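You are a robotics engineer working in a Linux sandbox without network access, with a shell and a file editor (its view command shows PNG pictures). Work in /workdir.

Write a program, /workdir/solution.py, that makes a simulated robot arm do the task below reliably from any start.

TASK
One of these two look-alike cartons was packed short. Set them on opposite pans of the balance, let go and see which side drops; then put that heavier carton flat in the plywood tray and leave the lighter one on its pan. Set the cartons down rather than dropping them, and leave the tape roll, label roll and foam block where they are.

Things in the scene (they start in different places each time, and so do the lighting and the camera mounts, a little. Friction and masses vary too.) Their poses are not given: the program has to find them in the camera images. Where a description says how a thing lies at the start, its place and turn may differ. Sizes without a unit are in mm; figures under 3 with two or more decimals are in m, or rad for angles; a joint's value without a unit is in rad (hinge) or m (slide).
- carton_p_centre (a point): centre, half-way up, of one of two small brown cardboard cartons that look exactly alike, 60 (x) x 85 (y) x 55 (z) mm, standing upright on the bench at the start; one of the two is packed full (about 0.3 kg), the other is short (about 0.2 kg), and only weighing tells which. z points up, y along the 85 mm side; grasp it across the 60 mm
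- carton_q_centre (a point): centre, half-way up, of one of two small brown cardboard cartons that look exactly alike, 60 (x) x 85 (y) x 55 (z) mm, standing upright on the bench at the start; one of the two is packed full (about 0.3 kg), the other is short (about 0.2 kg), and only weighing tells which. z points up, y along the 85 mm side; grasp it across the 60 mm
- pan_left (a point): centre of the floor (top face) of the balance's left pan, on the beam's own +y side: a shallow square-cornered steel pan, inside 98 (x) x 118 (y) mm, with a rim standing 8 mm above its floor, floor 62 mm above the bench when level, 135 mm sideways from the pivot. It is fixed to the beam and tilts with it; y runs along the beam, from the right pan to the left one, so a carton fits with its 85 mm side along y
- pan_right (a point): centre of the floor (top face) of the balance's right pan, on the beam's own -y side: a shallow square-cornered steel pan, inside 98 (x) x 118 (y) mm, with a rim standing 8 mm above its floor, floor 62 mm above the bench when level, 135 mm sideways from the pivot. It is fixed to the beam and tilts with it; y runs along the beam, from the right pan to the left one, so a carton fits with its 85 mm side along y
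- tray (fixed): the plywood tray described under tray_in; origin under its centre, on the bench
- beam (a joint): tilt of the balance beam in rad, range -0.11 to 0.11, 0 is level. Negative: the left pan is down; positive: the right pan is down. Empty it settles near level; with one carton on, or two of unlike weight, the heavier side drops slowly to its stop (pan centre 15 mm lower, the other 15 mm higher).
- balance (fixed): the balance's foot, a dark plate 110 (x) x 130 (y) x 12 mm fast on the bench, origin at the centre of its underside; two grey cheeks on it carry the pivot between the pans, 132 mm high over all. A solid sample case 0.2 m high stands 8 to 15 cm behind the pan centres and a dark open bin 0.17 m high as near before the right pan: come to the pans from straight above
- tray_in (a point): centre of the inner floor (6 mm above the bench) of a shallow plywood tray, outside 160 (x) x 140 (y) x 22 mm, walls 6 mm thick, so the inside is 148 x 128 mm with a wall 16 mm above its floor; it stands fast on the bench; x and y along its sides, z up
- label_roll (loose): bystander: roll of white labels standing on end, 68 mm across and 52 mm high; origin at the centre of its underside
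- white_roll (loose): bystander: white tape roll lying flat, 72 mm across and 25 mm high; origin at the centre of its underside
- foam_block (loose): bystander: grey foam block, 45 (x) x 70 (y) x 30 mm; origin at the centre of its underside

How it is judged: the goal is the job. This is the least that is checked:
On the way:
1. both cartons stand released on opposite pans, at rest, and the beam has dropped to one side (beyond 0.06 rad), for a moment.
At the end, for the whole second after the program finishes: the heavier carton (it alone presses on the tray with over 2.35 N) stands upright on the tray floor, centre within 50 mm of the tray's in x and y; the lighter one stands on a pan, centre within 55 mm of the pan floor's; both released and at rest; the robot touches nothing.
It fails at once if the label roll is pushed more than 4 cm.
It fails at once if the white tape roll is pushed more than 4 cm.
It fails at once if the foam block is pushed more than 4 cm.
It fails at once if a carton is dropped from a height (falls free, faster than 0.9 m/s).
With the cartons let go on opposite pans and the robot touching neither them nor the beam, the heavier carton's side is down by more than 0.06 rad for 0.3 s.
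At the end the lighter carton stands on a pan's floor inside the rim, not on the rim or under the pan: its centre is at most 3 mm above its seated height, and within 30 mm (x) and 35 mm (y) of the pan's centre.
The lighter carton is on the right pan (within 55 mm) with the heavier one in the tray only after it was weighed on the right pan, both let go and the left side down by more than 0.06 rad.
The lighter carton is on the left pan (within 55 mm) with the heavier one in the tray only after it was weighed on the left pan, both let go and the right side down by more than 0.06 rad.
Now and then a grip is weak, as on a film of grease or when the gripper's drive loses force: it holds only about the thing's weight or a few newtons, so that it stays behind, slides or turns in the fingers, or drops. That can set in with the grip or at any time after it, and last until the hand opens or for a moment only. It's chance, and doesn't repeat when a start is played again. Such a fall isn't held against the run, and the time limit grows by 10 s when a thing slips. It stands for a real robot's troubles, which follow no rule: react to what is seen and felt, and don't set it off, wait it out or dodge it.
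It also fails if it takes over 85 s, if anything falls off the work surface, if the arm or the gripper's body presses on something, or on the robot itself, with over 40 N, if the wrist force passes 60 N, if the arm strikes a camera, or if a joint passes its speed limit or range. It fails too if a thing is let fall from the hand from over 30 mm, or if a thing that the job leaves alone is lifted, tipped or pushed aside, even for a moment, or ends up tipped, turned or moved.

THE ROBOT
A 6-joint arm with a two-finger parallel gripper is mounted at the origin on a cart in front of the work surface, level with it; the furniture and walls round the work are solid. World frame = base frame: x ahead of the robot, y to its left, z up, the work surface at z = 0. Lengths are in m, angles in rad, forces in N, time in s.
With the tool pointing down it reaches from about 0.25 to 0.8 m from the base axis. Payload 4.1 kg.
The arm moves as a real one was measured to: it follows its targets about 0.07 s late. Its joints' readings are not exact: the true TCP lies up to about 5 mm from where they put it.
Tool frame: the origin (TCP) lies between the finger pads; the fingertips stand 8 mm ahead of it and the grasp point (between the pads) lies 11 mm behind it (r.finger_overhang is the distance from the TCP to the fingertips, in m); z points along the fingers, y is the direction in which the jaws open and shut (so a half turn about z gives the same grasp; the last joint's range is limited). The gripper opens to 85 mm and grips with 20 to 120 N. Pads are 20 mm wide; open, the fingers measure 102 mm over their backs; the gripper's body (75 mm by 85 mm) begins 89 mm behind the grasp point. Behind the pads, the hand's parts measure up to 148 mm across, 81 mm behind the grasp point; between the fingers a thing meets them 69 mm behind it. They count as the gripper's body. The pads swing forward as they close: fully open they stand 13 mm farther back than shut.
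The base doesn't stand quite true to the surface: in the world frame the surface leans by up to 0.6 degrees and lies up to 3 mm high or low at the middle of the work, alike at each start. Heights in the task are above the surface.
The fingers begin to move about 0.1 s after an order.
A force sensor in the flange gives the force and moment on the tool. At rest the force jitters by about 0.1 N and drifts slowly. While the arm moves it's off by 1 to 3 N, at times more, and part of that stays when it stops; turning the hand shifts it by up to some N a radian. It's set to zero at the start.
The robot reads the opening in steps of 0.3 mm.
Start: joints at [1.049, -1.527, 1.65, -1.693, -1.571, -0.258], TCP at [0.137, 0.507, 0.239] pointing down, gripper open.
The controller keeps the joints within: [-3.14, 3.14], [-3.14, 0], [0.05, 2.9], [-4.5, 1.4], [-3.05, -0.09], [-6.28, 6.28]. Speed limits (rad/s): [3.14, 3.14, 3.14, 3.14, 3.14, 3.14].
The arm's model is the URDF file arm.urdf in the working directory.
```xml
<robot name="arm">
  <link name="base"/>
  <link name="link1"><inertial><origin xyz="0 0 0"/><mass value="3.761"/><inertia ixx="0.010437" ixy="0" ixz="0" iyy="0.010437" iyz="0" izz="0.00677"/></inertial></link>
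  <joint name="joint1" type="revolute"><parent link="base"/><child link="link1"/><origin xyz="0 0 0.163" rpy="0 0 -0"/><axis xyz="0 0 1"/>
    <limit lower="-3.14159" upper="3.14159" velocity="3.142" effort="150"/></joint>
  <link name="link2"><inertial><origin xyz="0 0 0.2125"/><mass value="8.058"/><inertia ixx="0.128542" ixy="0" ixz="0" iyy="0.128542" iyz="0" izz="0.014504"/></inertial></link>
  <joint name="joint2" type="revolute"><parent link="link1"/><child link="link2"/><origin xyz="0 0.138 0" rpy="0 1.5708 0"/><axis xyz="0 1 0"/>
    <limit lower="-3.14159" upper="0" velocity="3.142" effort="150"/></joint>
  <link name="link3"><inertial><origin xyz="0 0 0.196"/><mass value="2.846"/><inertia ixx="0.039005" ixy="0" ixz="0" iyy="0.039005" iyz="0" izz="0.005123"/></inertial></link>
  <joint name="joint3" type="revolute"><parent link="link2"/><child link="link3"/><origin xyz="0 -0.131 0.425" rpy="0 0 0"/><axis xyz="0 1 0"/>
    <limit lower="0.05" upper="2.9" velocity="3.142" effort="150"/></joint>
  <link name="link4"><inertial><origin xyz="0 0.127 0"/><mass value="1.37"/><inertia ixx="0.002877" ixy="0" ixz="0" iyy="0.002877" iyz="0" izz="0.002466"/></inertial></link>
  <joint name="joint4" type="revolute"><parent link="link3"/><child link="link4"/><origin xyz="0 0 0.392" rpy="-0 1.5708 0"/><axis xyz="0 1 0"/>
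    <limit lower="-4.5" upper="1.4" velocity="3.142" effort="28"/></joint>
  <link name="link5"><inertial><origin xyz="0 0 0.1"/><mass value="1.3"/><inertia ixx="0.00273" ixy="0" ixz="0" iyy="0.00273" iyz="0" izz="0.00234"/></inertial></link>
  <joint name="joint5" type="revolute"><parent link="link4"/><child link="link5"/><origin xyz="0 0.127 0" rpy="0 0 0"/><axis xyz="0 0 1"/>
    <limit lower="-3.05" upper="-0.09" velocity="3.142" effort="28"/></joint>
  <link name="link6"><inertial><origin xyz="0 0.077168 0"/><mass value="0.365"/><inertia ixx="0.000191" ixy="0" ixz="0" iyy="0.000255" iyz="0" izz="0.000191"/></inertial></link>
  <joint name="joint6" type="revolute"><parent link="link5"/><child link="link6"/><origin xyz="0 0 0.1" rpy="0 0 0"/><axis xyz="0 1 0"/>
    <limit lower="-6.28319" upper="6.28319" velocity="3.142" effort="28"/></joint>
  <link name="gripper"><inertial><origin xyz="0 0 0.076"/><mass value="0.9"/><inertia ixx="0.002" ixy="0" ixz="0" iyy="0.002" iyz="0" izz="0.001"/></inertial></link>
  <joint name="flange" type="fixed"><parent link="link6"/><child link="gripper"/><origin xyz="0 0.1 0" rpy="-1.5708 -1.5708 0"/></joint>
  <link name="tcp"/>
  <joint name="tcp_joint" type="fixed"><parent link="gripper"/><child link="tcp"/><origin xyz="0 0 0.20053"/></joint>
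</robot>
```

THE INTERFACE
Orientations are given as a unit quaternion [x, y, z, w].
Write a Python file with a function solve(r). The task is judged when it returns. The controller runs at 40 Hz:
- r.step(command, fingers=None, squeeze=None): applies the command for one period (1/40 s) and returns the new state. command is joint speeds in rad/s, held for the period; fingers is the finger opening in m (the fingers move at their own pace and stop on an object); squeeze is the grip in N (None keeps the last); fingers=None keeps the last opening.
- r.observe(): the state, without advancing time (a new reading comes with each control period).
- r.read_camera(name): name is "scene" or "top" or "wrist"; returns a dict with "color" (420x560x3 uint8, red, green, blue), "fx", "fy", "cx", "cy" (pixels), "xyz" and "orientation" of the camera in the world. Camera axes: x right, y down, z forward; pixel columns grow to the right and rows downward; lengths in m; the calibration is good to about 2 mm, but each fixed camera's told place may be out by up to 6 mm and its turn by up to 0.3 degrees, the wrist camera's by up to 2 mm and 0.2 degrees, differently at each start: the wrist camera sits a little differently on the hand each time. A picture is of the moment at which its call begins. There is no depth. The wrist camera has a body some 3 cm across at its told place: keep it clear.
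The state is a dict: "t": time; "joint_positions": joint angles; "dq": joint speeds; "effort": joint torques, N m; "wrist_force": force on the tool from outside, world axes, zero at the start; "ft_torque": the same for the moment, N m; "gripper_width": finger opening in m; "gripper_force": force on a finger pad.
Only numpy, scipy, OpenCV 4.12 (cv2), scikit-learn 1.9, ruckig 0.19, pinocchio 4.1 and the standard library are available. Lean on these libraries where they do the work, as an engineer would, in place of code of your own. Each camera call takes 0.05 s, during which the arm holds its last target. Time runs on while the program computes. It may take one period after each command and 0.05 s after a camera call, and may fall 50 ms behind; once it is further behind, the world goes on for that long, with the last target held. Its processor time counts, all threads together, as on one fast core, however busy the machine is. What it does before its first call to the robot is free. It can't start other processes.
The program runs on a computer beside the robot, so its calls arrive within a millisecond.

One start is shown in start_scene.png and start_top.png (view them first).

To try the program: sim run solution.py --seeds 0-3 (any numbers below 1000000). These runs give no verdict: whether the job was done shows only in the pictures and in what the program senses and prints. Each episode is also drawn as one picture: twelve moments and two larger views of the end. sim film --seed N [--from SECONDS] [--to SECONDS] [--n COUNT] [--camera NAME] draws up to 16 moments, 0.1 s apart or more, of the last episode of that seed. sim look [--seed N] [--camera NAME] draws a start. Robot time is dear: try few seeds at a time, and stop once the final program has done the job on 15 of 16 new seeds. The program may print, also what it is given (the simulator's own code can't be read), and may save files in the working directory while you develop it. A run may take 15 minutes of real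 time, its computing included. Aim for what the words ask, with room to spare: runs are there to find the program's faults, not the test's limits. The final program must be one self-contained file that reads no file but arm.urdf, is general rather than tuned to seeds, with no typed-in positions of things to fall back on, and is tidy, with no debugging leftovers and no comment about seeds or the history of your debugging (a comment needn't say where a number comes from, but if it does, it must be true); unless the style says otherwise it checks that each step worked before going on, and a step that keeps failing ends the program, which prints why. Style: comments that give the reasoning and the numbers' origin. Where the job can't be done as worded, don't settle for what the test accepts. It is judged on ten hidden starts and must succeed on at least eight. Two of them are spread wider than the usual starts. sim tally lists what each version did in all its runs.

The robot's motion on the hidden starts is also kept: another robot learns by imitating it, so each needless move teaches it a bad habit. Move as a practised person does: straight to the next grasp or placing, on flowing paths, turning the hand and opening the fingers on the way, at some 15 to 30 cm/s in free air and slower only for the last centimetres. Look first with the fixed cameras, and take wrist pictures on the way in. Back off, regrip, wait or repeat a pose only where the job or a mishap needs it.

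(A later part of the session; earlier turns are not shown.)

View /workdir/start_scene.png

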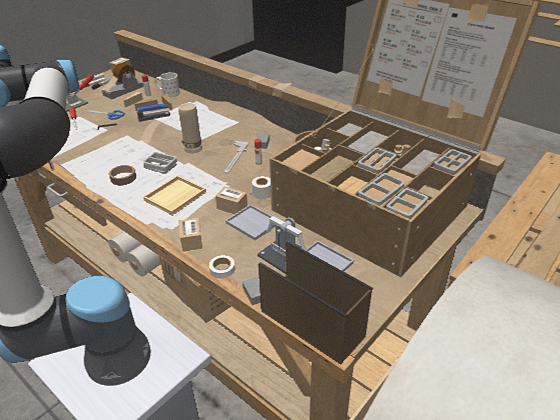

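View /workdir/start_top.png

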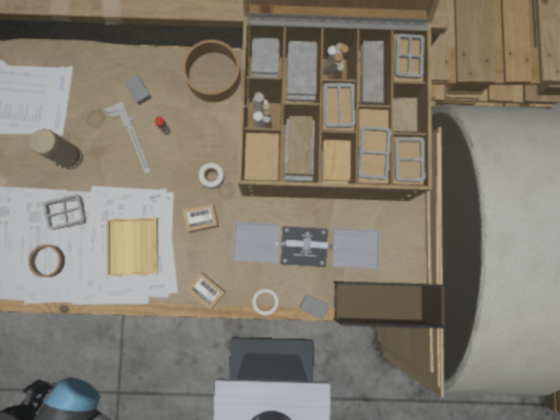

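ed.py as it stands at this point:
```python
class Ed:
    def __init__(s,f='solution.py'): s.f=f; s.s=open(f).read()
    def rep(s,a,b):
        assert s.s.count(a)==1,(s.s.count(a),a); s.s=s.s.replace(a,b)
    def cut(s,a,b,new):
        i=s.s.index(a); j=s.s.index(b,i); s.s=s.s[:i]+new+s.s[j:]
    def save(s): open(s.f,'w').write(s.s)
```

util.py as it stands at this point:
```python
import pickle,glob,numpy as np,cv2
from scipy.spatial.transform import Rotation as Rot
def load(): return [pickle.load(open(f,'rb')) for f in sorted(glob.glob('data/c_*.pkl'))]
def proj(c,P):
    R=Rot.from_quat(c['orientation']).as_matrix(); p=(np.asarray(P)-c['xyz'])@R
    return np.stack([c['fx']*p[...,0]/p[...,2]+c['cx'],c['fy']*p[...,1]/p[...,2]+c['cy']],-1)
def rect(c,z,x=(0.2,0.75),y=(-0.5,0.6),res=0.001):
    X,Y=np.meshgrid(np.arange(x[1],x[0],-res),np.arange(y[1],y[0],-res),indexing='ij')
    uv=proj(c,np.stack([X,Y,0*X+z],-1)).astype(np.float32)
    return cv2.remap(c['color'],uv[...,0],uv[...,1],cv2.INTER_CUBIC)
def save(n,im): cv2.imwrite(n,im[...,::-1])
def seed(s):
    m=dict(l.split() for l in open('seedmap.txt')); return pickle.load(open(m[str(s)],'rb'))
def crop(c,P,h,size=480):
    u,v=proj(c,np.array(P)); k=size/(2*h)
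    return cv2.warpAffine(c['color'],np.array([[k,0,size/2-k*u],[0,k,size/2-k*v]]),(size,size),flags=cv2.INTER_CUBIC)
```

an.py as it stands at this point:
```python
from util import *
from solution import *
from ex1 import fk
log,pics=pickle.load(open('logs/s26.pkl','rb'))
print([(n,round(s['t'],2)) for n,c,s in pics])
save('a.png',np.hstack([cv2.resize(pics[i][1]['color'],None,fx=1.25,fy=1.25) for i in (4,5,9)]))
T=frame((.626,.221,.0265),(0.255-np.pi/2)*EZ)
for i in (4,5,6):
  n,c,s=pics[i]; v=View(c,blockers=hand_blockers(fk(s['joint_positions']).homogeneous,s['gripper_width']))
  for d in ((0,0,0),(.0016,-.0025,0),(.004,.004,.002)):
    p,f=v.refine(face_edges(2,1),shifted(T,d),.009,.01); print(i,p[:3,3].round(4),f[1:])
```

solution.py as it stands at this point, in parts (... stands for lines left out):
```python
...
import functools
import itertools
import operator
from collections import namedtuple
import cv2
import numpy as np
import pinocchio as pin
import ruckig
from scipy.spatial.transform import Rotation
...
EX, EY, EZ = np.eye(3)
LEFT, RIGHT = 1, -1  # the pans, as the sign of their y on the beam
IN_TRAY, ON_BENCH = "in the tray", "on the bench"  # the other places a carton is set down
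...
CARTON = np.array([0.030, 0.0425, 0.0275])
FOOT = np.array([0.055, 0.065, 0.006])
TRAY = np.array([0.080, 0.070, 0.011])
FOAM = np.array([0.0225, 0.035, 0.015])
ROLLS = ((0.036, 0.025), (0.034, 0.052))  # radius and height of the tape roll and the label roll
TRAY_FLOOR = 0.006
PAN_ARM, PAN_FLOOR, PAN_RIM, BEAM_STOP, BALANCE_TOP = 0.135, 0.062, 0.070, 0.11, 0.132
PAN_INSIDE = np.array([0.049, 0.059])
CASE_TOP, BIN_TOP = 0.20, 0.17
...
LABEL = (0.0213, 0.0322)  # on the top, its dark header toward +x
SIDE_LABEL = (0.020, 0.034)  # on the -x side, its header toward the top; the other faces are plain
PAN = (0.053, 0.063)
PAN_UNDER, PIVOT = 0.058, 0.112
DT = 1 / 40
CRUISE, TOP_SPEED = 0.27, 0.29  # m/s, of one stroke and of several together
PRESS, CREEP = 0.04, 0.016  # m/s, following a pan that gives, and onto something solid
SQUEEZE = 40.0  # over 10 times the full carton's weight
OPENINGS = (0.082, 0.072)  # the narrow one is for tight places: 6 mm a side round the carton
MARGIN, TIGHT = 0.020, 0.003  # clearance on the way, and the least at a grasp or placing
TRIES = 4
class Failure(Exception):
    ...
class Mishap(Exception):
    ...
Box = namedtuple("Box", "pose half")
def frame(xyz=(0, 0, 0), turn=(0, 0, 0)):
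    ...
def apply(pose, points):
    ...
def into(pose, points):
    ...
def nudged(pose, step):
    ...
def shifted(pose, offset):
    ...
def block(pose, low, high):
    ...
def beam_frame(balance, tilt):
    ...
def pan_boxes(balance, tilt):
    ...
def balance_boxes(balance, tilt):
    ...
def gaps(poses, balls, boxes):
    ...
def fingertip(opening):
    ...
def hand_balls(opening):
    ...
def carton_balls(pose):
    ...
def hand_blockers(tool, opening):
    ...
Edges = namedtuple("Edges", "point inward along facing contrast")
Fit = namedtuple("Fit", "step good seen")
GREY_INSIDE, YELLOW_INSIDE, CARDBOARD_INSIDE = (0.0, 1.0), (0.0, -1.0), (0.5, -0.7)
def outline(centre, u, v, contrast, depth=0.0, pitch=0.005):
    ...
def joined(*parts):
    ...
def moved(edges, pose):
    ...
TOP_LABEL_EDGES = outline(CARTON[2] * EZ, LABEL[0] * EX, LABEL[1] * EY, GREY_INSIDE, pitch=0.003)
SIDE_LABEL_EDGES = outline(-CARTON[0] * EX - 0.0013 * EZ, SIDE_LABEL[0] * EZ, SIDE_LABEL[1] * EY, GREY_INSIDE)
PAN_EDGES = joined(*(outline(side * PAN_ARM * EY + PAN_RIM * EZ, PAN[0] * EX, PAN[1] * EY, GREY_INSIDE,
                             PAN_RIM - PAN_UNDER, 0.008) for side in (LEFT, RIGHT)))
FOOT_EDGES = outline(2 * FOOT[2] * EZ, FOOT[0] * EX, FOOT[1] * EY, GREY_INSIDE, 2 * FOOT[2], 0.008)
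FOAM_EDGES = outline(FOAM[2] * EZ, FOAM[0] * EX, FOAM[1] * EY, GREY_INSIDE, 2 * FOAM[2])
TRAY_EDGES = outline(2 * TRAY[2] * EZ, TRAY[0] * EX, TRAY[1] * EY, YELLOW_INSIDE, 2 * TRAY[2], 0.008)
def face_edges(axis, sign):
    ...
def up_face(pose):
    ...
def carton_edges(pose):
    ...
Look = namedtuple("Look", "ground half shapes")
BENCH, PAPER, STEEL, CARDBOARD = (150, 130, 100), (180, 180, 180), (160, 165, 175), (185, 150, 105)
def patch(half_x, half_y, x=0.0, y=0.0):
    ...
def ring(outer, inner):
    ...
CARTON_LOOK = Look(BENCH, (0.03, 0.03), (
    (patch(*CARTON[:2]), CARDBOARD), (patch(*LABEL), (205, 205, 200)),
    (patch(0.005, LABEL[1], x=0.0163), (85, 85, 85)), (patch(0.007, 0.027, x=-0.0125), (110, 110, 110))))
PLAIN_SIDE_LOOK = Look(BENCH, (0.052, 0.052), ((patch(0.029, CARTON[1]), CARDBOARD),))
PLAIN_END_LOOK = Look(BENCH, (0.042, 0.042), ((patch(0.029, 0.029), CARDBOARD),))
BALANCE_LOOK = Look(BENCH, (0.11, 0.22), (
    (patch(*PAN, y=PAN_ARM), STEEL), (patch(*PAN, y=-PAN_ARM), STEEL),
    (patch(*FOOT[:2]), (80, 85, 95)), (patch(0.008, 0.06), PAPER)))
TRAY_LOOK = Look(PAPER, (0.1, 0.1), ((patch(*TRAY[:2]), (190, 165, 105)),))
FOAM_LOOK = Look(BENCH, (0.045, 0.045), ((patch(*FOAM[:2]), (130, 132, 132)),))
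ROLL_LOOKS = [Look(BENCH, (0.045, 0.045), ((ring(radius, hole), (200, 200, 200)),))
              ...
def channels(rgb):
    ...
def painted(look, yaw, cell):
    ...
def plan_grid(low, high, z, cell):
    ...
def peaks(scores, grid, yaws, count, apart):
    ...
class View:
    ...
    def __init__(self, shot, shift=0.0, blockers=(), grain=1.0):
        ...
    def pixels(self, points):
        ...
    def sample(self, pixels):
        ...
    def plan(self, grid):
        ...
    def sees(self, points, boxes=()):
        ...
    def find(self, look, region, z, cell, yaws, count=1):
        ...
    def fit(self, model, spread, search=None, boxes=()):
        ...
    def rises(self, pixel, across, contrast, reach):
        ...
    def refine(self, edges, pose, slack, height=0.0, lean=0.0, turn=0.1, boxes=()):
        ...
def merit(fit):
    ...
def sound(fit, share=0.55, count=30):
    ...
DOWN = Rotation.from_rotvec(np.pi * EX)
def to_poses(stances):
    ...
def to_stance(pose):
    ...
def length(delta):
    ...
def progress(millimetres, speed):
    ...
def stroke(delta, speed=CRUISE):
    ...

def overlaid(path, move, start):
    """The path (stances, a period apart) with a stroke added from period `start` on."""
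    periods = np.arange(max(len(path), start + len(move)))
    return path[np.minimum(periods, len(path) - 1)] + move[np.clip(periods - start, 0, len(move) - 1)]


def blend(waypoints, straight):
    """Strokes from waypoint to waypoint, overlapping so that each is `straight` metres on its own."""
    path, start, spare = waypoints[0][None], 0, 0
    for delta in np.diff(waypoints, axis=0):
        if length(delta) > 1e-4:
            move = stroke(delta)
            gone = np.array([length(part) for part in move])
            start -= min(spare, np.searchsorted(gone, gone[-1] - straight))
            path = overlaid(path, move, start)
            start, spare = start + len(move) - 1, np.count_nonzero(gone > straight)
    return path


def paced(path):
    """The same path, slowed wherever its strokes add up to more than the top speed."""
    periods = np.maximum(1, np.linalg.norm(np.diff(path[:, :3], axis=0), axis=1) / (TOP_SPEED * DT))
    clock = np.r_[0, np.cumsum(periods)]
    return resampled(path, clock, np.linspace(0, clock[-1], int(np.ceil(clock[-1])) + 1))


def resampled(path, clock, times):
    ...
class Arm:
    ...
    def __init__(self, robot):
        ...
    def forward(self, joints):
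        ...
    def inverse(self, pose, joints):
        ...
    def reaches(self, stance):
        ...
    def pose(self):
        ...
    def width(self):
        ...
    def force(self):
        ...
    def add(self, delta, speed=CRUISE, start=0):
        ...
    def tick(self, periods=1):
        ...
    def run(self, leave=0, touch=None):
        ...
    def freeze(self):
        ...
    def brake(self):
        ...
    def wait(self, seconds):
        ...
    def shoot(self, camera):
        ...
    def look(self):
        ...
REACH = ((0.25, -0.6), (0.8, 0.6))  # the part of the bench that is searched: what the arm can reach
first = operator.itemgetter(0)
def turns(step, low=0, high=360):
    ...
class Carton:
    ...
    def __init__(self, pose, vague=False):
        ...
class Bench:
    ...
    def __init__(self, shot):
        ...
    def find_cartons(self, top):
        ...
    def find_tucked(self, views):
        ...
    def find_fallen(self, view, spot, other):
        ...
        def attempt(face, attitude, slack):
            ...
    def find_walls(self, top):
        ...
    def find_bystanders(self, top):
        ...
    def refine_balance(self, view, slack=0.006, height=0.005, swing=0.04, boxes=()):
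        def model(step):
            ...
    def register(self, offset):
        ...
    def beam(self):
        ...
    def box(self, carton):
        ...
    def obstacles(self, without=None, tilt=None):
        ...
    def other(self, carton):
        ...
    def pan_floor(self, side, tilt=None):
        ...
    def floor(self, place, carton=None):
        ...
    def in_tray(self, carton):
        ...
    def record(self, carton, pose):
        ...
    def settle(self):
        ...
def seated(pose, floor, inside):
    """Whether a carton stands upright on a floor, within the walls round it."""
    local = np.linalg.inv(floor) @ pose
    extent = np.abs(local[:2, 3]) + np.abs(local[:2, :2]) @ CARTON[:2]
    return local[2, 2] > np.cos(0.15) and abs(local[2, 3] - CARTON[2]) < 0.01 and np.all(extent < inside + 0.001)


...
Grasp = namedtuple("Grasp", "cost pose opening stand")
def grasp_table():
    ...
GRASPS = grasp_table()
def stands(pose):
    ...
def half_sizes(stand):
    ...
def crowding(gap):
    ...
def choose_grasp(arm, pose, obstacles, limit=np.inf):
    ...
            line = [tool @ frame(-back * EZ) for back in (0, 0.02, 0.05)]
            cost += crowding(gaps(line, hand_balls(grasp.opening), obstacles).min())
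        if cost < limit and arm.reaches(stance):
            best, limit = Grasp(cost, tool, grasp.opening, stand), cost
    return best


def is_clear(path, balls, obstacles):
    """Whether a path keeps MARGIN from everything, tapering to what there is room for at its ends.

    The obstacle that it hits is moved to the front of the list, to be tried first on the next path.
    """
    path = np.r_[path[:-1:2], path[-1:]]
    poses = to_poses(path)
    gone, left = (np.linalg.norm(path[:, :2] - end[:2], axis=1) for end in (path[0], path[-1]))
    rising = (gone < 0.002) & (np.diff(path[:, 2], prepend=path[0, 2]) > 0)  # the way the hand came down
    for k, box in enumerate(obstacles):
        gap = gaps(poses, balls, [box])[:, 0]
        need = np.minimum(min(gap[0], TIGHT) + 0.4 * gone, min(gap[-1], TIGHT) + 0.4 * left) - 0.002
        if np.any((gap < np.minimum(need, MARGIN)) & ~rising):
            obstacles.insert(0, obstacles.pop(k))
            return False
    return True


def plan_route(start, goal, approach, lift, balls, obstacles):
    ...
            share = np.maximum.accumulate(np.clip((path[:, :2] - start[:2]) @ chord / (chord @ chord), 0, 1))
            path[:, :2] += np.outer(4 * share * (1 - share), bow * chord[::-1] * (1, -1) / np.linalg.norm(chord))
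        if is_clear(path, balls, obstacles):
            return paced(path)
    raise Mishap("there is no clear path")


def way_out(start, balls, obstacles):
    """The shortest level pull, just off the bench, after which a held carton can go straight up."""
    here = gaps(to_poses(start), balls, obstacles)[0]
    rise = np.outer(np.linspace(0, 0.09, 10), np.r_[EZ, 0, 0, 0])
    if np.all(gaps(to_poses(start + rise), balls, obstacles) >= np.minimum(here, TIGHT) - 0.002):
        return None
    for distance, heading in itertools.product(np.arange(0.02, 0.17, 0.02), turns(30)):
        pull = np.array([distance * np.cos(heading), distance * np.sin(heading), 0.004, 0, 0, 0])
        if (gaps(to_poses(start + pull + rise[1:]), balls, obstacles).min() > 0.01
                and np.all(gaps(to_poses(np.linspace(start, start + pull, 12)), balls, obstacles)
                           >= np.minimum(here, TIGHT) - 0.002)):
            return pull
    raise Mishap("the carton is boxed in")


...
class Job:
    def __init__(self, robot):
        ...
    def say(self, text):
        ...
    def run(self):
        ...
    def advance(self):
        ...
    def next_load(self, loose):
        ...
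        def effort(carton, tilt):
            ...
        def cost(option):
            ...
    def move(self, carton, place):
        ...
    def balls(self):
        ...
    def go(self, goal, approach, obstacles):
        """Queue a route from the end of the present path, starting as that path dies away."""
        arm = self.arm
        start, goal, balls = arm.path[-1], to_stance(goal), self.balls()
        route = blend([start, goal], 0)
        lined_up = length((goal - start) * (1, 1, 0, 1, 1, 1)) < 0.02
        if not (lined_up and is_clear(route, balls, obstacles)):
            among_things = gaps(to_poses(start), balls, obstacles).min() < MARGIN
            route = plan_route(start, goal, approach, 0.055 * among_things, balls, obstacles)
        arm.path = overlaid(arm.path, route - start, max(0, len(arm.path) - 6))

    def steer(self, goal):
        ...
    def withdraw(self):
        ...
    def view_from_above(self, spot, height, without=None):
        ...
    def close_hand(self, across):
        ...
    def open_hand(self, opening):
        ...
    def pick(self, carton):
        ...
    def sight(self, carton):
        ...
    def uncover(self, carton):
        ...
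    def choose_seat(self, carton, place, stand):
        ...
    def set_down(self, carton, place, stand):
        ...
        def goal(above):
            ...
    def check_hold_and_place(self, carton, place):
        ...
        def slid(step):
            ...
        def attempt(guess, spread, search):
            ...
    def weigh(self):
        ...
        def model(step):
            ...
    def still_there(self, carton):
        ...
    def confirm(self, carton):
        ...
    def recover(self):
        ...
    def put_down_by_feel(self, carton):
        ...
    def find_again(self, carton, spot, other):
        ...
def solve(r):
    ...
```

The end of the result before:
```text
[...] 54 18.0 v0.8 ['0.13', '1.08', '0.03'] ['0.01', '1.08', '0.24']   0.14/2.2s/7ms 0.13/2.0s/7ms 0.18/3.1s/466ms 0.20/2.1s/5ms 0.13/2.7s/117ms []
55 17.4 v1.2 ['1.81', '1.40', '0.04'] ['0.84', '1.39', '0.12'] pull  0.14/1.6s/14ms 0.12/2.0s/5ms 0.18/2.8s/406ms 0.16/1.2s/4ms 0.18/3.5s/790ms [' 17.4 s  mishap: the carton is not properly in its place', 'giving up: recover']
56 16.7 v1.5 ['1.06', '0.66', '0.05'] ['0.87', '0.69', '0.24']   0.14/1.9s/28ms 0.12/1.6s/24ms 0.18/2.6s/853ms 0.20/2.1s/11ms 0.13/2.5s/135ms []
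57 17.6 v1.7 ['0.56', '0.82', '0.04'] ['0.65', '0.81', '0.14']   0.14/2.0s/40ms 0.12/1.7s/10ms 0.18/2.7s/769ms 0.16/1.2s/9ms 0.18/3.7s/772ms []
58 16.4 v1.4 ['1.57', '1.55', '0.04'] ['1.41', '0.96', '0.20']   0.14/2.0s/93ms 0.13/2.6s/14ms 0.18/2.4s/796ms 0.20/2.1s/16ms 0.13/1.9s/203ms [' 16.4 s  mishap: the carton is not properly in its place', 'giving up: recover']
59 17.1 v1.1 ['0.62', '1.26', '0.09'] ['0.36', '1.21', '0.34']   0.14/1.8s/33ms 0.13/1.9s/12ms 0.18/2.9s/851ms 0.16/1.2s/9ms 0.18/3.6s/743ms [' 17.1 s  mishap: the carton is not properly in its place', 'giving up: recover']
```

```bash
cd /workdir; python3 - <<'E'
from ed import Ed
e=Ed()
e.cut("def blend(","def paced(",'''def blend(waypoints, depart=0.03, arrive=0.03):
    """Strokes from waypoint to waypoint, each starting before the last has ended.

    The first `depart` and the last `arrive` metres stay straight, as do 0.03 of any other stroke.
    """
    path, start, spare = waypoints[0][None], 0, 0
    deltas = np.diff(waypoints, axis=0)
    for k, delta in enumerate(deltas):
        if length(delta) > 1e-4:
            move = stroke(delta)
            gone = length(delta) * move @ delta / (delta @ delta)
            start -= min(spare, np.searchsorted(gone, gone[-1] - (arrive if k == len(deltas) - 1 else 0.03)))
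            path = overlaid(path, move, start)
            start, spare = start + len(move) - 1, np.count_nonzero(gone > (depart if k == 0 else 0.03))
    return path


''')
e.cut("def is_clear(","def way_out(",'''def conflict(path, balls, obstacles):
    """The (period, box) at which a path comes too near something, or None.

    The clearance asked for tapers off toward the path's ends, to what there is room for there.
    The box is moved to the front of the list, to be tried first on the next path.
    """
    periods = np.r_[0:len(path) - 1:2, len(path) - 1]
    path = path[periods]
    poses = to_poses(path)
    gone, left = (np.linalg.norm(path[:, :2] - end[:2], axis=1) for end in (path[0], path[-1]))
    rising = (gone < 0.002) & (np.diff(path[:, 2], prepend=path[0, 2]) > 0)  # the way the hand came down
    for k, box in enumerate(obstacles):
        gap = gaps(poses, balls, [box])[:, 0]
        need = np.minimum(min(gap[0], TIGHT) + 0.4 * gone, min(gap[-1], TIGHT) + 0.4 * left) - 0.002
        short = ~rising * (np.minimum(need, np.clip(min(gap[0], gap[-1]) - 0.002, 0.6 * MARGIN, MARGIN)) - gap)
        if short.max() > 0:
            obstacles.insert(0, obstacles.pop(k))
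            return periods[short.argmax()], box
    return None


def plan_route(start, goal, approach, lift, balls, obstacles):
    """A flowing path that rises by `lift`, crosses over, and arrives along `approach`.

    It starts out low and direct, and gives way where it meets something: bowing aside from the case
    or the bin, staying straight for longer at the end in question, or crossing higher.
    """
    hover = goal - np.r_[approach, 0, 0, 0]
    slanted = np.linalg.norm(approach[:2]) > 0.025
    if not slanted:
        hover[:2] = goal[:2]
    chord = hover[:2] - start[:2]
    aside = chord[::-1] * (1, -1) / max(np.linalg.norm(chord), 1e-6)
    may_bow = np.linalg.norm(chord) > 0.1 and not slanted
    height, depart, arrive, bow = min(start[2] + lift, hover[2]), 0.03, 0.03, 0.0
    for _ in range(60):
        leave, above = start.copy(), hover.copy()
        leave[2] = max(start[2] + (lift and max(lift, depart + 0.025)), height)
        above[2] = max(hover[2], height)
        path = blend([start, leave, above, *[hover] * int(slanted), goal], depart, arrive)
        if bow:
            share = np.clip((path[:, :2] - start[:2]) @ chord / (chord @ chord), 0, 1)
            path[:, :2] += np.outer(4 * share * (1 - share), bow * aside)
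        trouble = conflict(path, balls, obstacles)
        if trouble is None:
            return paced(path)
        (x, y, z), (pose, half) = path[trouble[0], :3], trouble[1]
        nearest = apply(pose, np.clip(into(pose, np.array([x, y, z])), -half, half))
        away = np.sign(((x, y) - nearest[:2]) @ aside)
        at_start = np.hypot(*((x, y) - start[:2])) < np.hypot(*((x, y) - hover[:2]))
        if may_bow and pose[2, 3] + half[2] > BIN_TOP - 0.01 and away and 0 <= away * bow < 0.07:
            bow += 0.015 * away
        elif at_start and z < leave[2] - 0.012 and depart < leave[2] - start[2] - 0.03:
            depart += 0.015
        elif not at_start and z < above[2] - 0.012 and arrive < above[2] - goal[2] - 0.03:
            arrive += 0.015
        elif height < 0.33:
            height = max(height, z) + 0.012
        else:
            break
    raise Mishap("there is no clear path")


''')
e.rep("route = blend([start, goal], 0)","route = blend([start, goal])")
e.rep("if not (lined_up and is_clear(route, balls, obstacles)):","if not lined_up or conflict(route, balls, obstacles):")
e.rep("abs(local[2, 3] - CARTON[2]) < 0.01 and","abs(local[2, 3] - CARTON[2]) < 0.012 and")
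e.save()
E
python3 mock.py | cut -c1-190
cat > an.py <<'E'
from util import *
from solution import *
class R:
    def observe(s): return dict(joint_positions=np.array([0.1,-1.527,1.65,-1.693,-1.571,-1.2]),wrist_force=0)
names='panL panR beam cheeks foot surf tray case bin wall tape label foam c'.split()
for sd in (30,38,41):
    b=Bench(seed(sd)['top']); b.tilt=.11; c=b.cartons[1]; b.cartons[0].pose=frame((0,-.135,.09)); b.cartons[0].side=-1; arm=Arm(R())
    print(sd,into(b.balance@frame((0,.135,0)),c.pose[:3,3]),np.degrees(np.arctan2(c.pose[1,1],c.pose[0,1])),c.pose[:3,3])
    out=[]
    for g in GRASPS:
        tool=c.pose@g.pose; gp=gaps([tool @ frame(-k * EZ) for k in (0, 0.02, 0.05)],hand_balls(g.opening),b.obstacles(c)).min(0)
        out.append((gp.min(),names[gp.argmin()],g.cost,to_stance(tool).round(2),g.pose[:3,3].round(3),g.opening))
    for o in sorted(out,key=lambda o:-o[0])[:8]: print('  ',round(o[0],4),*o[1:],arm.reaches(o[3]))
E
python3 an.py
```

```text
i0 17.1 v1.4 ['0.16', '0.73', '0.08'] ['0.14', '0.68', '0.12']   0.14/2.1s/11ms 0.12/1.7s/10ms 0.18/2.7s/30ms 0.20/2.1s/11ms 0.14/2.5s/19ms []
i1 17.6 v1.2 ['1.29', '0.06', '0.03'] ['1.13', '0.12', '0.13'] pull  0.14/1.9s/10ms 0.12/1.4s/10ms 0.18/2.6s/36ms 0.16/1.2s/9ms 0.18/3.6s/35ms []
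i2 18.6 v0.7 ['0.14', '0.42', '0.04'] ['0.02', '0.42', '0.12']   0.14/2.1s/6ms 0.13/2.1s/20ms 0.18/3.1s/48ms 0.20/2.1s/10ms 0.13/2.9s/17ms []
i3 17.9 v1.4 ['0.60', '0.09', '0.05'] ['0.80', '0.16', '0.12']   0.14/2.0s/10ms 0.12/1.8s/17ms 0.18/2.8s/26ms 0.16/1.2s/9ms 0.18/3.8s/40ms []
i4 17.8 v1.7 ['0.58', '0.92', '0.03'] ['0.46', '0.64', '0.25'] pull  0.14/1.9s/16ms 0.12/1.5s/5ms 0.19/2.6s/19ms 0.20/2.1s/6ms 0.14/2.5s/10ms []
i5 17.0 v1.7 ['0.13', '0.67', '0.08'] ['0.28', '0.73', '0.27']   0.14/1.6s/9ms 0.12/1.6s/5ms 0.18/2.6s/22ms 0.16/1.2s/5ms 0.19/3.6s/29ms []
i6 17.4 v1.1 ['0.47', '1.38', '0.06'] ['0.27', '1.35', '0.13']   0.14/1.6s/7ms 0.13/2.0s/6ms 0.18/2.9s/19ms 0.20/2.1s/5ms 0.14/2.4s/10ms []
i7 16.7 v1.3 ['0.91', '0.44', '0.03'] ['0.78', '0.45', '0.18']   0.14/1.9s/4ms 0.12/1.6s/9ms 0.18/2.6s/15ms 0.16/1.2s/6ms 0.18/3.3s/16ms []
i8 18.6 v1.2 ['0.56', '0.74', '0.09'] ['0.57', '0.68', '0.25']   0.14/2.3s/13ms 0.13/1.9s/5ms 0.18/2.9s/12ms 0.20/2.1s/5ms 0.13/3.0s/9ms []
i9 18.2 v1.3 ['1.13', '3.18', '0.05'] ['0.95', '1.69', '0.11']   0.14/1.9s/15ms 0.13/2.2s/7ms 0.18/2.6s/27ms 0.16/1.3s/7ms 0.18/3.5s/31ms []
i10 17.0 v1.2 ['0.60', '1.05', '0.08'] ['0.62', '1.12', '0.17']   0.14/1.9s/9ms 0.12/1.9s/13ms 0.18/2.6s/32ms 0.20/2.1s/8ms 0.14/2.4s/13ms []
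i11 19.4 v0.8 ['0.13', '0.55', '0.10'] ['0.07', '0.48', '0.30']   0.14/2.3s/6ms 0.13/2.3s/17ms 0.18/3.4s/16ms 0.16/1.2s/4ms 0.19/3.9s/19ms []
i12 17.0 v2.0 ['0.96', '0.28', '0.13'] ['1.30', '0.41', '0.11']   0.14/2.0s/6ms 0.12/1.7s/5ms 0.18/2.7s/13ms 0.20/2.1s/4ms 0.13/2.6s/7ms []
i13 17.1 v1.6 ['0.83', '2.16', '0.13'] ['0.48', '1.47', '0.17']   0.14/1.9s/5ms 0.13/2.1s/5ms 0.18/2.5s/19ms 0.16/1.2s/9ms 0.18/3.4s/31ms []
i14 17.6 v1.3 ['0.47', '1.10', '0.05'] ['0.56', '1.13', '0.18']   0.14/1.6s/5ms 0.12/1.9s/12ms 0.24/3.1s/54ms 0.20/2.1s/6ms 0.14/2.5s/12ms []
i15 15.5 v1.7 ['0.40', '0.78', '0.10'] ['0.69', '0.71', '0.31']   0.14/1.6s/13ms 0.12/1.6s/8ms 0.18/2.1s/28ms 0.16/1.2s/9ms 0.18/3.0s/35ms []
i16 17.9 v0.8 ['0.13', '0.48', '0.04'] ['0.29', '0.48', '0.24']   0.14/2.1s/10ms 0.13/2.0s/17ms 0.18/3.0s/42ms 0.20/2.1s/9ms 0.13/2.6s/12ms []
i17 17.8 v1.1 ['0.13', '1.29', '0.06'] ['0.02', '1.32', '0.18']   0.14/1.9s/18ms 0.13/2.0s/10ms 0.18/2.8s/24ms 0.16/1.2s/8ms 0.19/3.6s/40ms []
i18 18.8 v1.0 ['0.18', '0.12', '0.09'] ['0.44', '0.12', '0.13']   0.14/2.0s/7ms 0.13/2.2s/6ms 0.18/3.3s/22ms 0.20/2.1s/9ms 0.13/3.0s/13ms []
i19 18.3 v1.7 ['0.13', '1.31', '0.08'] ['0.03', '1.25', '0.15']   0.14/2.1s/10ms 0.13/1.9s/9ms 0.18/2.9s/23ms 0.16/1.2s/8ms 0.18/3.9s/36ms []
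i20 17.6 v1.4 ['0.31', '0.28', '0.12'] ['0.64', '0.21', '0.46']   0.14/1.9s/10ms 0.13/1.9s/8ms 0.18/2.9s/23ms 0.20/2.1s/9ms 0.13/2.6s/16ms []
i21 17.3 v1.6 ['1.54', '0.67', '0.06'] ['1.47', '0.64', '0.14']   0.14/2.1s/13ms 0.12/1.6s/16ms 0.18/2.6s/43ms 0.16/1.2s/9ms 0.19/3.4s/41ms []
i22 18.1 v1.3 ['1.36', '1.51', '0.08'] ['1.53', '0.98', '0.33']   0.14/2.1s/13ms 0.13/2.6s/10ms 0.18/2.7s/28ms 0.20/2.1s/9ms 0.14/2.4s/20ms []
i23 18.7 v1.8 ['1.08', '1.34', '0.02'] ['1.21', '1.35', '0.14']   0.14/2.0s/8ms 0.13/2.1s/13ms 0.18/3.1s/25ms 0.16/1.2s/8ms 0.19/3.9s/42ms []
24 18.4 v1.7 ['1.54', '1.71', '0.04'] ['1.45', '1.00', '0.12']   0.14/2.1s/12ms 0.15/2.0s/39ms 0.23/3.2s/79ms 0.20/2.1s/10ms 0.13/2.7s/13ms []
26 17.7 v1.7 ['0.72', '1.33', '0.03'] ['0.84', '1.33', '0.21']   0.14/1.9s/11ms 0.13/2.0s/16ms 0.18/2.9s/38ms 0.16/1.2s/4ms 0.18/3.5s/35ms []
27 17.5 v2.2 ['6.90', '1.06', '0.13'] ['1.47', '0.96', '0.33'] pull  0.14/2.1s/10ms 0.13/2.0s/8ms 0.18/2.4s/22ms 0.20/2.1s/9ms 0.14/2.4s/13ms []
25 18.2 v1.3 ['0.32', '0.85', '0.05'] ['0.23', '0.83', '0.22']   0.14/1.6s/9ms 0.13/2.1s/16ms 0.18/3.1s/31ms 0.16/1.2s/6ms 0.18/3.6s/30ms []
29 17.2 v1.7 ['1.07', '1.03', '0.06'] ['1.12', '0.99', '0.12']   0.14/1.9s/11ms 0.12/1.8s/7ms 0.18/2.7s/21ms 0.20/2.1s/7ms 0.13/2.5s/11ms []
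28 17.3 v1.7 ['0.84', '0.40', '0.06'] ['0.91', '0.38', '0.13']   0.14/1.7s/9ms 0.12/1.7s/16ms 0.25/3.1s/64ms 0.16/1.2s/7ms 0.19/3.4s/24ms []
30 6.4 v1.2 ['1.31'] ['0.96']   0.14/1.9s/6ms 0.17/1.0s/5ms ['giving up: there is no room to grasp the carton']
31 16.1 v1.1 ['0.91', '3.28', '0.14'] ['0.53', '0.26', '0.36']   0.14/1.6s/22ms 0.12/1.5s/9ms 0.18/2.2s/25ms 0.16/1.2s/7ms 0.19/3.4s/37ms []
34 16.4 v1.1 ['0.70', '0.29', '0.03'] ['0.56', '0.32', '0.23']   0.14/1.7s/12ms 0.12/1.6s/9ms 0.18/2.6s/39ms 0.20/2.1s/10ms 0.14/2.3s/18ms []
33 16.8 v1.2 ['1.09', '0.05', '0.05'] ['0.90', '0.11', '0.31']   0.14/1.7s/14ms 0.12/1.6s/8ms 0.18/2.5s/23ms 0.16/1.2s/9ms 0.19/3.4s/36ms []
35 16.9 v1.8 ['1.54', '0.80', '0.13'] ['1.20', '0.91', '0.20']   0.14/2.0s/18ms 0.12/1.7s/8ms 0.18/2.7s/24ms 0.20/2.1s/8ms 0.14/2.5s/15ms []
32 18.2 v1.7 ['1.19', '0.12', '0.10'] ['1.17', '0.12', '0.11']   0.14/2.0s/11ms 0.13/2.0s/18ms 0.18/3.1s/19ms 0.16/1.2s/8ms 0.19/3.7s/42ms []
37 17.9 v1.3 ['0.13', '0.27', '0.13'] ['0.46', '0.39', '0.15']   0.14/1.7s/9ms 0.13/1.9s/9ms 0.24/3.2s/43ms 0.20/2.1s/6ms 0.13/2.7s/8ms []
38 5.8 v1.8 ['0.87'] ['0.96']   0.14/1.8s/7ms 0.17/1.0s/4ms ['giving up: there is no room to grasp the carton']
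36 17.2 v1.1 ['0.49', '1.12', '0.06'] ['0.29', '1.09', '0.13']   0.14/1.9s/6ms 0.12/1.8s/5ms 0.18/2.6s/16ms 0.20/2.1s/7ms 0.13/2.6s/13ms []
39 18.4 v1.7 ['1.39', '0.28', '0.10'] ['1.38', '0.37', '0.40']   0.14/2.3s/11ms 0.12/1.9s/5ms 0.18/2.9s/10ms 0.16/1.2s/3ms 0.18/4.0s/16ms []
40 17.6 v1.8 ['0.87', '1.52', '0.09'] ['1.13', '1.42', '0.11']   0.14/2.0s/15ms 0.13/2.1s/8ms 0.18/2.6s/19ms 0.20/2.1s/8ms 0.13/2.6s/15ms []
41 6.1 v1.6 ['1.36'] ['1.57']   0.14/2.2s/9ms 0.17/1.0s/7ms ['giving up: there is no room to grasp the carton']
42 17.8 v1.3 ['1.22', '0.07', '0.04'] ['1.12', '0.13', '0.22']   0.14/2.0s/9ms 0.12/1.8s/4ms 0.18/2.8s/15ms 0.20/2.1s/4ms 0.13/2.9s/7ms []
43 19.4 v1.5 ['0.27', '1.35', '0.08'] ['0.52', '1.41', '0.15']   0.14/2.1s/6ms 0.13/2.4s/7ms 0.18/3.4s/13ms 0.16/1.2s/5ms 0.19/4.0s/20ms []
45 17.2 v0.8 ['0.18', '0.29', '0.05'] ['0.27', '0.29', '0.25']   0.14/1.6s/5ms 0.12/1.9s/4ms 0.18/2.9s/11ms 0.20/2.1s/5ms 0.14/2.5s/8ms []
44 19.6 v0.8 ['0.42', '0.10', '0.05'] ['0.34', '0.13', '0.27']   0.14/2.3s/4ms 0.13/2.4s/11ms 0.18/3.4s/19ms 0.16/1.2s/5ms 0.19/4.0s/16ms []
47 16.6 v1.3 ['1.02', '0.16', '0.18'] ['0.58', '0.28', '0.23']   0.14/1.7s/8ms 0.12/1.8s/4ms 0.18/2.5s/13ms 0.20/2.1s/4ms 0.14/2.5s/8ms []
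46 17.3 v1.5 ['1.31', '0.27', '0.15'] ['0.92', '0.42', '0.47']   0.14/1.9s/4ms 0.12/1.8s/10ms 0.18/2.7s/18ms 0.16/1.2s/5ms 0.19/3.5s/23ms []
48 16.7 v1.1 ['0.78', '0.04', '0.03'] ['0.67', '0.11', '0.16']   0.14/1.6s/19ms 0.12/1.6s/13ms 0.18/2.6s/47ms 0.20/2.1s/9ms 0.14/2.4s/16ms []
49 17.4 v1.8 ['0.77', '0.08', '0.05'] ['0.96', '0.15', '0.27']   0.14/1.8s/11ms 0.12/1.8s/8ms 0.18/2.8s/20ms 0.16/1.2s/7ms 0.18/3.6s/22ms []
50 16.7 v1.0 ['0.44', '0.33', '0.08'] ['0.19', '0.41', '0.13']   0.14/1.9s/9ms 0.12/1.7s/8ms 0.18/2.7s/19ms 0.20/2.1s/7ms 0.14/2.4s/16ms []
51 17.6 v1.5 ['0.14', '0.86', '0.03'] ['0.02', '0.87', '0.12']   0.14/1.6s/10ms 0.12/1.9s/11ms 0.18/2.9s/20ms 0.16/1.2s/15ms 0.18/3.5s/27ms []
52 17.1 v1.1 ['0.91', '0.35', '0.07'] ['0.68', '0.41', '0.19']   0.14/1.7s/12ms 0.12/1.9s/8ms 0.18/2.8s/30ms 0.20/2.1s/9ms 0.14/2.5s/16ms []
53 18.4 v1.7 ['0.91', '1.33', '0.06'] ['0.84', '1.30', '0.20']   0.14/1.9s/9ms 0.13/2.0s/9ms 0.18/3.1s/23ms 0.16/1.2s/8ms 0.19/3.8s/35ms []
54 18.0 v0.8 ['0.13', '1.08', '0.03'] ['0.01', '1.08', '0.24']   0.14/2.2s/12ms 0.13/2.0s/10ms 0.18/3.1s/22ms 0.20/2.1s/7ms 0.13/2.7s/11ms []
55 18.1 v1.2 ['1.81', '1.40', '0.04'] ['0.84', '1.39', '0.12'] pull  0.14/1.6s/13ms 0.12/2.0s/10ms 0.18/2.8s/44ms 0.16/1.2s/7ms 0.18/3.5s/24ms []
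56 16.7 v1.5 ['1.06', '0.66', '0.05'] ['0.87', '0.69', '0.24']   0.14/1.9s/7ms 0.12/1.6s/10ms 0.18/2.6s/24ms 0.20/2.1s/8ms 0.14/2.5s/15ms []
57 17.6 v1.7 ['0.56', '0.82', '0.04'] ['0.65', '0.81', '0.14']   0.14/2.0s/20ms 0.12/1.7s/7ms 0.18/2.7s/20ms 0.16/1.2s/6ms 0.19/3.7s/27ms []
58 17.1 v1.4 ['1.57', '1.55', '0.04'] ['1.41', '0.96', '0.20']   0.14/2.0s/10ms 0.13/2.6s/8ms 0.18/2.4s/25ms 0.20/2.1s/7ms 0.14/1.9s/12ms []
59 17.7 v1.1 ['0.62', '1.26', '0.09'] ['0.36', '1.21', '0.34']   0.14/1.8s/5ms 0.13/1.9s/5ms 0.18/2.9s/19ms 0.16/1.2s/4ms 0.18/3.6s/27ms []
DBG tucked 40096.812
30 [0.03278144 0.02092552 0.0275    ] -48.00000000000001 [0.4903036  0.16438787 0.02749833]
   0.0079 panL 5.166666666666667 [ 0.48  0.18  0.03 -0.84 -0.84 -0.76] [-0.    -0.022  0.   ] 0.072 True
   0.0073 panL 4.666666666666667 [ 0.48  0.18  0.03 -0.84 -0.84 -0.76] [-0.    -0.022  0.   ] 0.082 True
   0.0071 tray 4.666666666666667 [ 0.48  0.18  0.03  2.3  -0.84 -0.76] [-0.    -0.022  0.   ] 0.082 True
   0.0071 tray 5.166666666666667 [ 0.48  0.18  0.03  2.3  -0.84 -0.76] [-0.    -0.022  0.   ] 0.072 True
   0.0042 panL 4.066666666666666 [ 0.48  0.17  0.03 -0.84 -0.84 -0.76] [-0.    -0.013  0.   ] 0.082 True
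   0.003 panL 4.566666666666666 [ 0.48  0.17  0.03 -0.84 -0.84 -0.76] [-0.    -0.013  0.   ] 0.072 True
   0.0024 tray 4.066666666666666 [ 0.48  0.17  0.03  2.3  -0.84 -0.76] [-0.    -0.013  0.   ] 0.082 True
   0.0024 tray 4.566666666666666 [ 0.48  0.17  0.03  2.3  -0.84 -0.76] [-0.    -0.013  0.   ] 0.072 True
DBG tucked 155521.25
38 [0.04139469 0.02447406 0.0275    ] 168.0 [0.57811419 0.13939124 0.02749869]
   0.0015 panL 3.966666666666667 [0.61 0.13 0.04 2.93 0.   0.  ] [-0.    -0.031  0.009] 0.072 True
   0.0007 panL 2.7666666666666666 [0.61 0.13 0.03 2.93 0.   0.  ] [-0.    -0.031  0.002] 0.082 True
   0.0007 panL 3.466666666666667 [0.61 0.13 0.04 2.93 0.   0.  ] [-0.    -0.031  0.009] 0.082 True
   -0.0 panL 3.2666666666666666 [0.61 0.13 0.03 2.93 0.   0.  ] [-0.    -0.031  0.002] 0.072 True
   -0.0009 panL 2.566666666666667 [0.61 0.13 0.02 2.93 0.   0.  ] [-0.    -0.031 -0.005] 0.072 True
   -0.0017 panL 2.066666666666667 [0.61 0.13 0.02 2.93 0.   0.  ] [-0.    -0.031 -0.005] 0.082 True
   -0.0067 panL 4.666666666666667 [ 0.56  0.14  0.03 -0.21 -0.24 -1.11] [0.    0.022 0.   ] 0.082 False
   -0.0067 panL 4.666666666666667 [ 0.56  0.14  0.03  2.93 -0.24 -1.11] [0.    0.022 0.   ] 0.082 False
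DBG tucked 73086.22
41 [0.02764253 0.03295286 0.0275    ] -12.000000000000027 [0.56645776 0.19519154 0.02749963]
   0.0033 panL 4.666666666666667 [ 0.54  0.2   0.03 -0.21 -0.24 -1.11] [-0.    -0.022  0.   ] 0.082 False
   0.0033 panL 4.666666666666667 [ 0.54  0.2   0.03  2.93 -0.24 -1.11] [-0.    -0.022  0.   ] 0.082 False
   0.0033 panL 5.166666666666667 [ 0.54  0.2   0.03 -0.21 -0.24 -1.11] [-0.    -0.022  0.   ] 0.072 False
   0.0033 panL 5.166666666666667 [ 0.54  0.2   0.03  2.93 -0.24 -1.11] [-0.    -0.022  0.   ] 0.072 False
   0.0022 panL 5.866666666666667 [ 0.54  0.2   0.03 -0.21 -0.24 -1.11] [-0.    -0.022  0.007] 0.072 False
   0.0022 panL 5.866666666666667 [ 0.54  0.2   0.03  2.93 -0.24 -1.11] [-0.    -0.022  0.007] 0.072 False
   0.0017 panL 5.366666666666667 [ 0.54  0.2   0.03 -0.21 -0.24 -1.11] [-0.    -0.022  0.007] 0.082 False
   0.0017 panL 5.366666666666667 [ 0.54  0.2   0.03  2.93 -0.24 -1.11] [-0.    -0.022  0.007] 0.082 False
```

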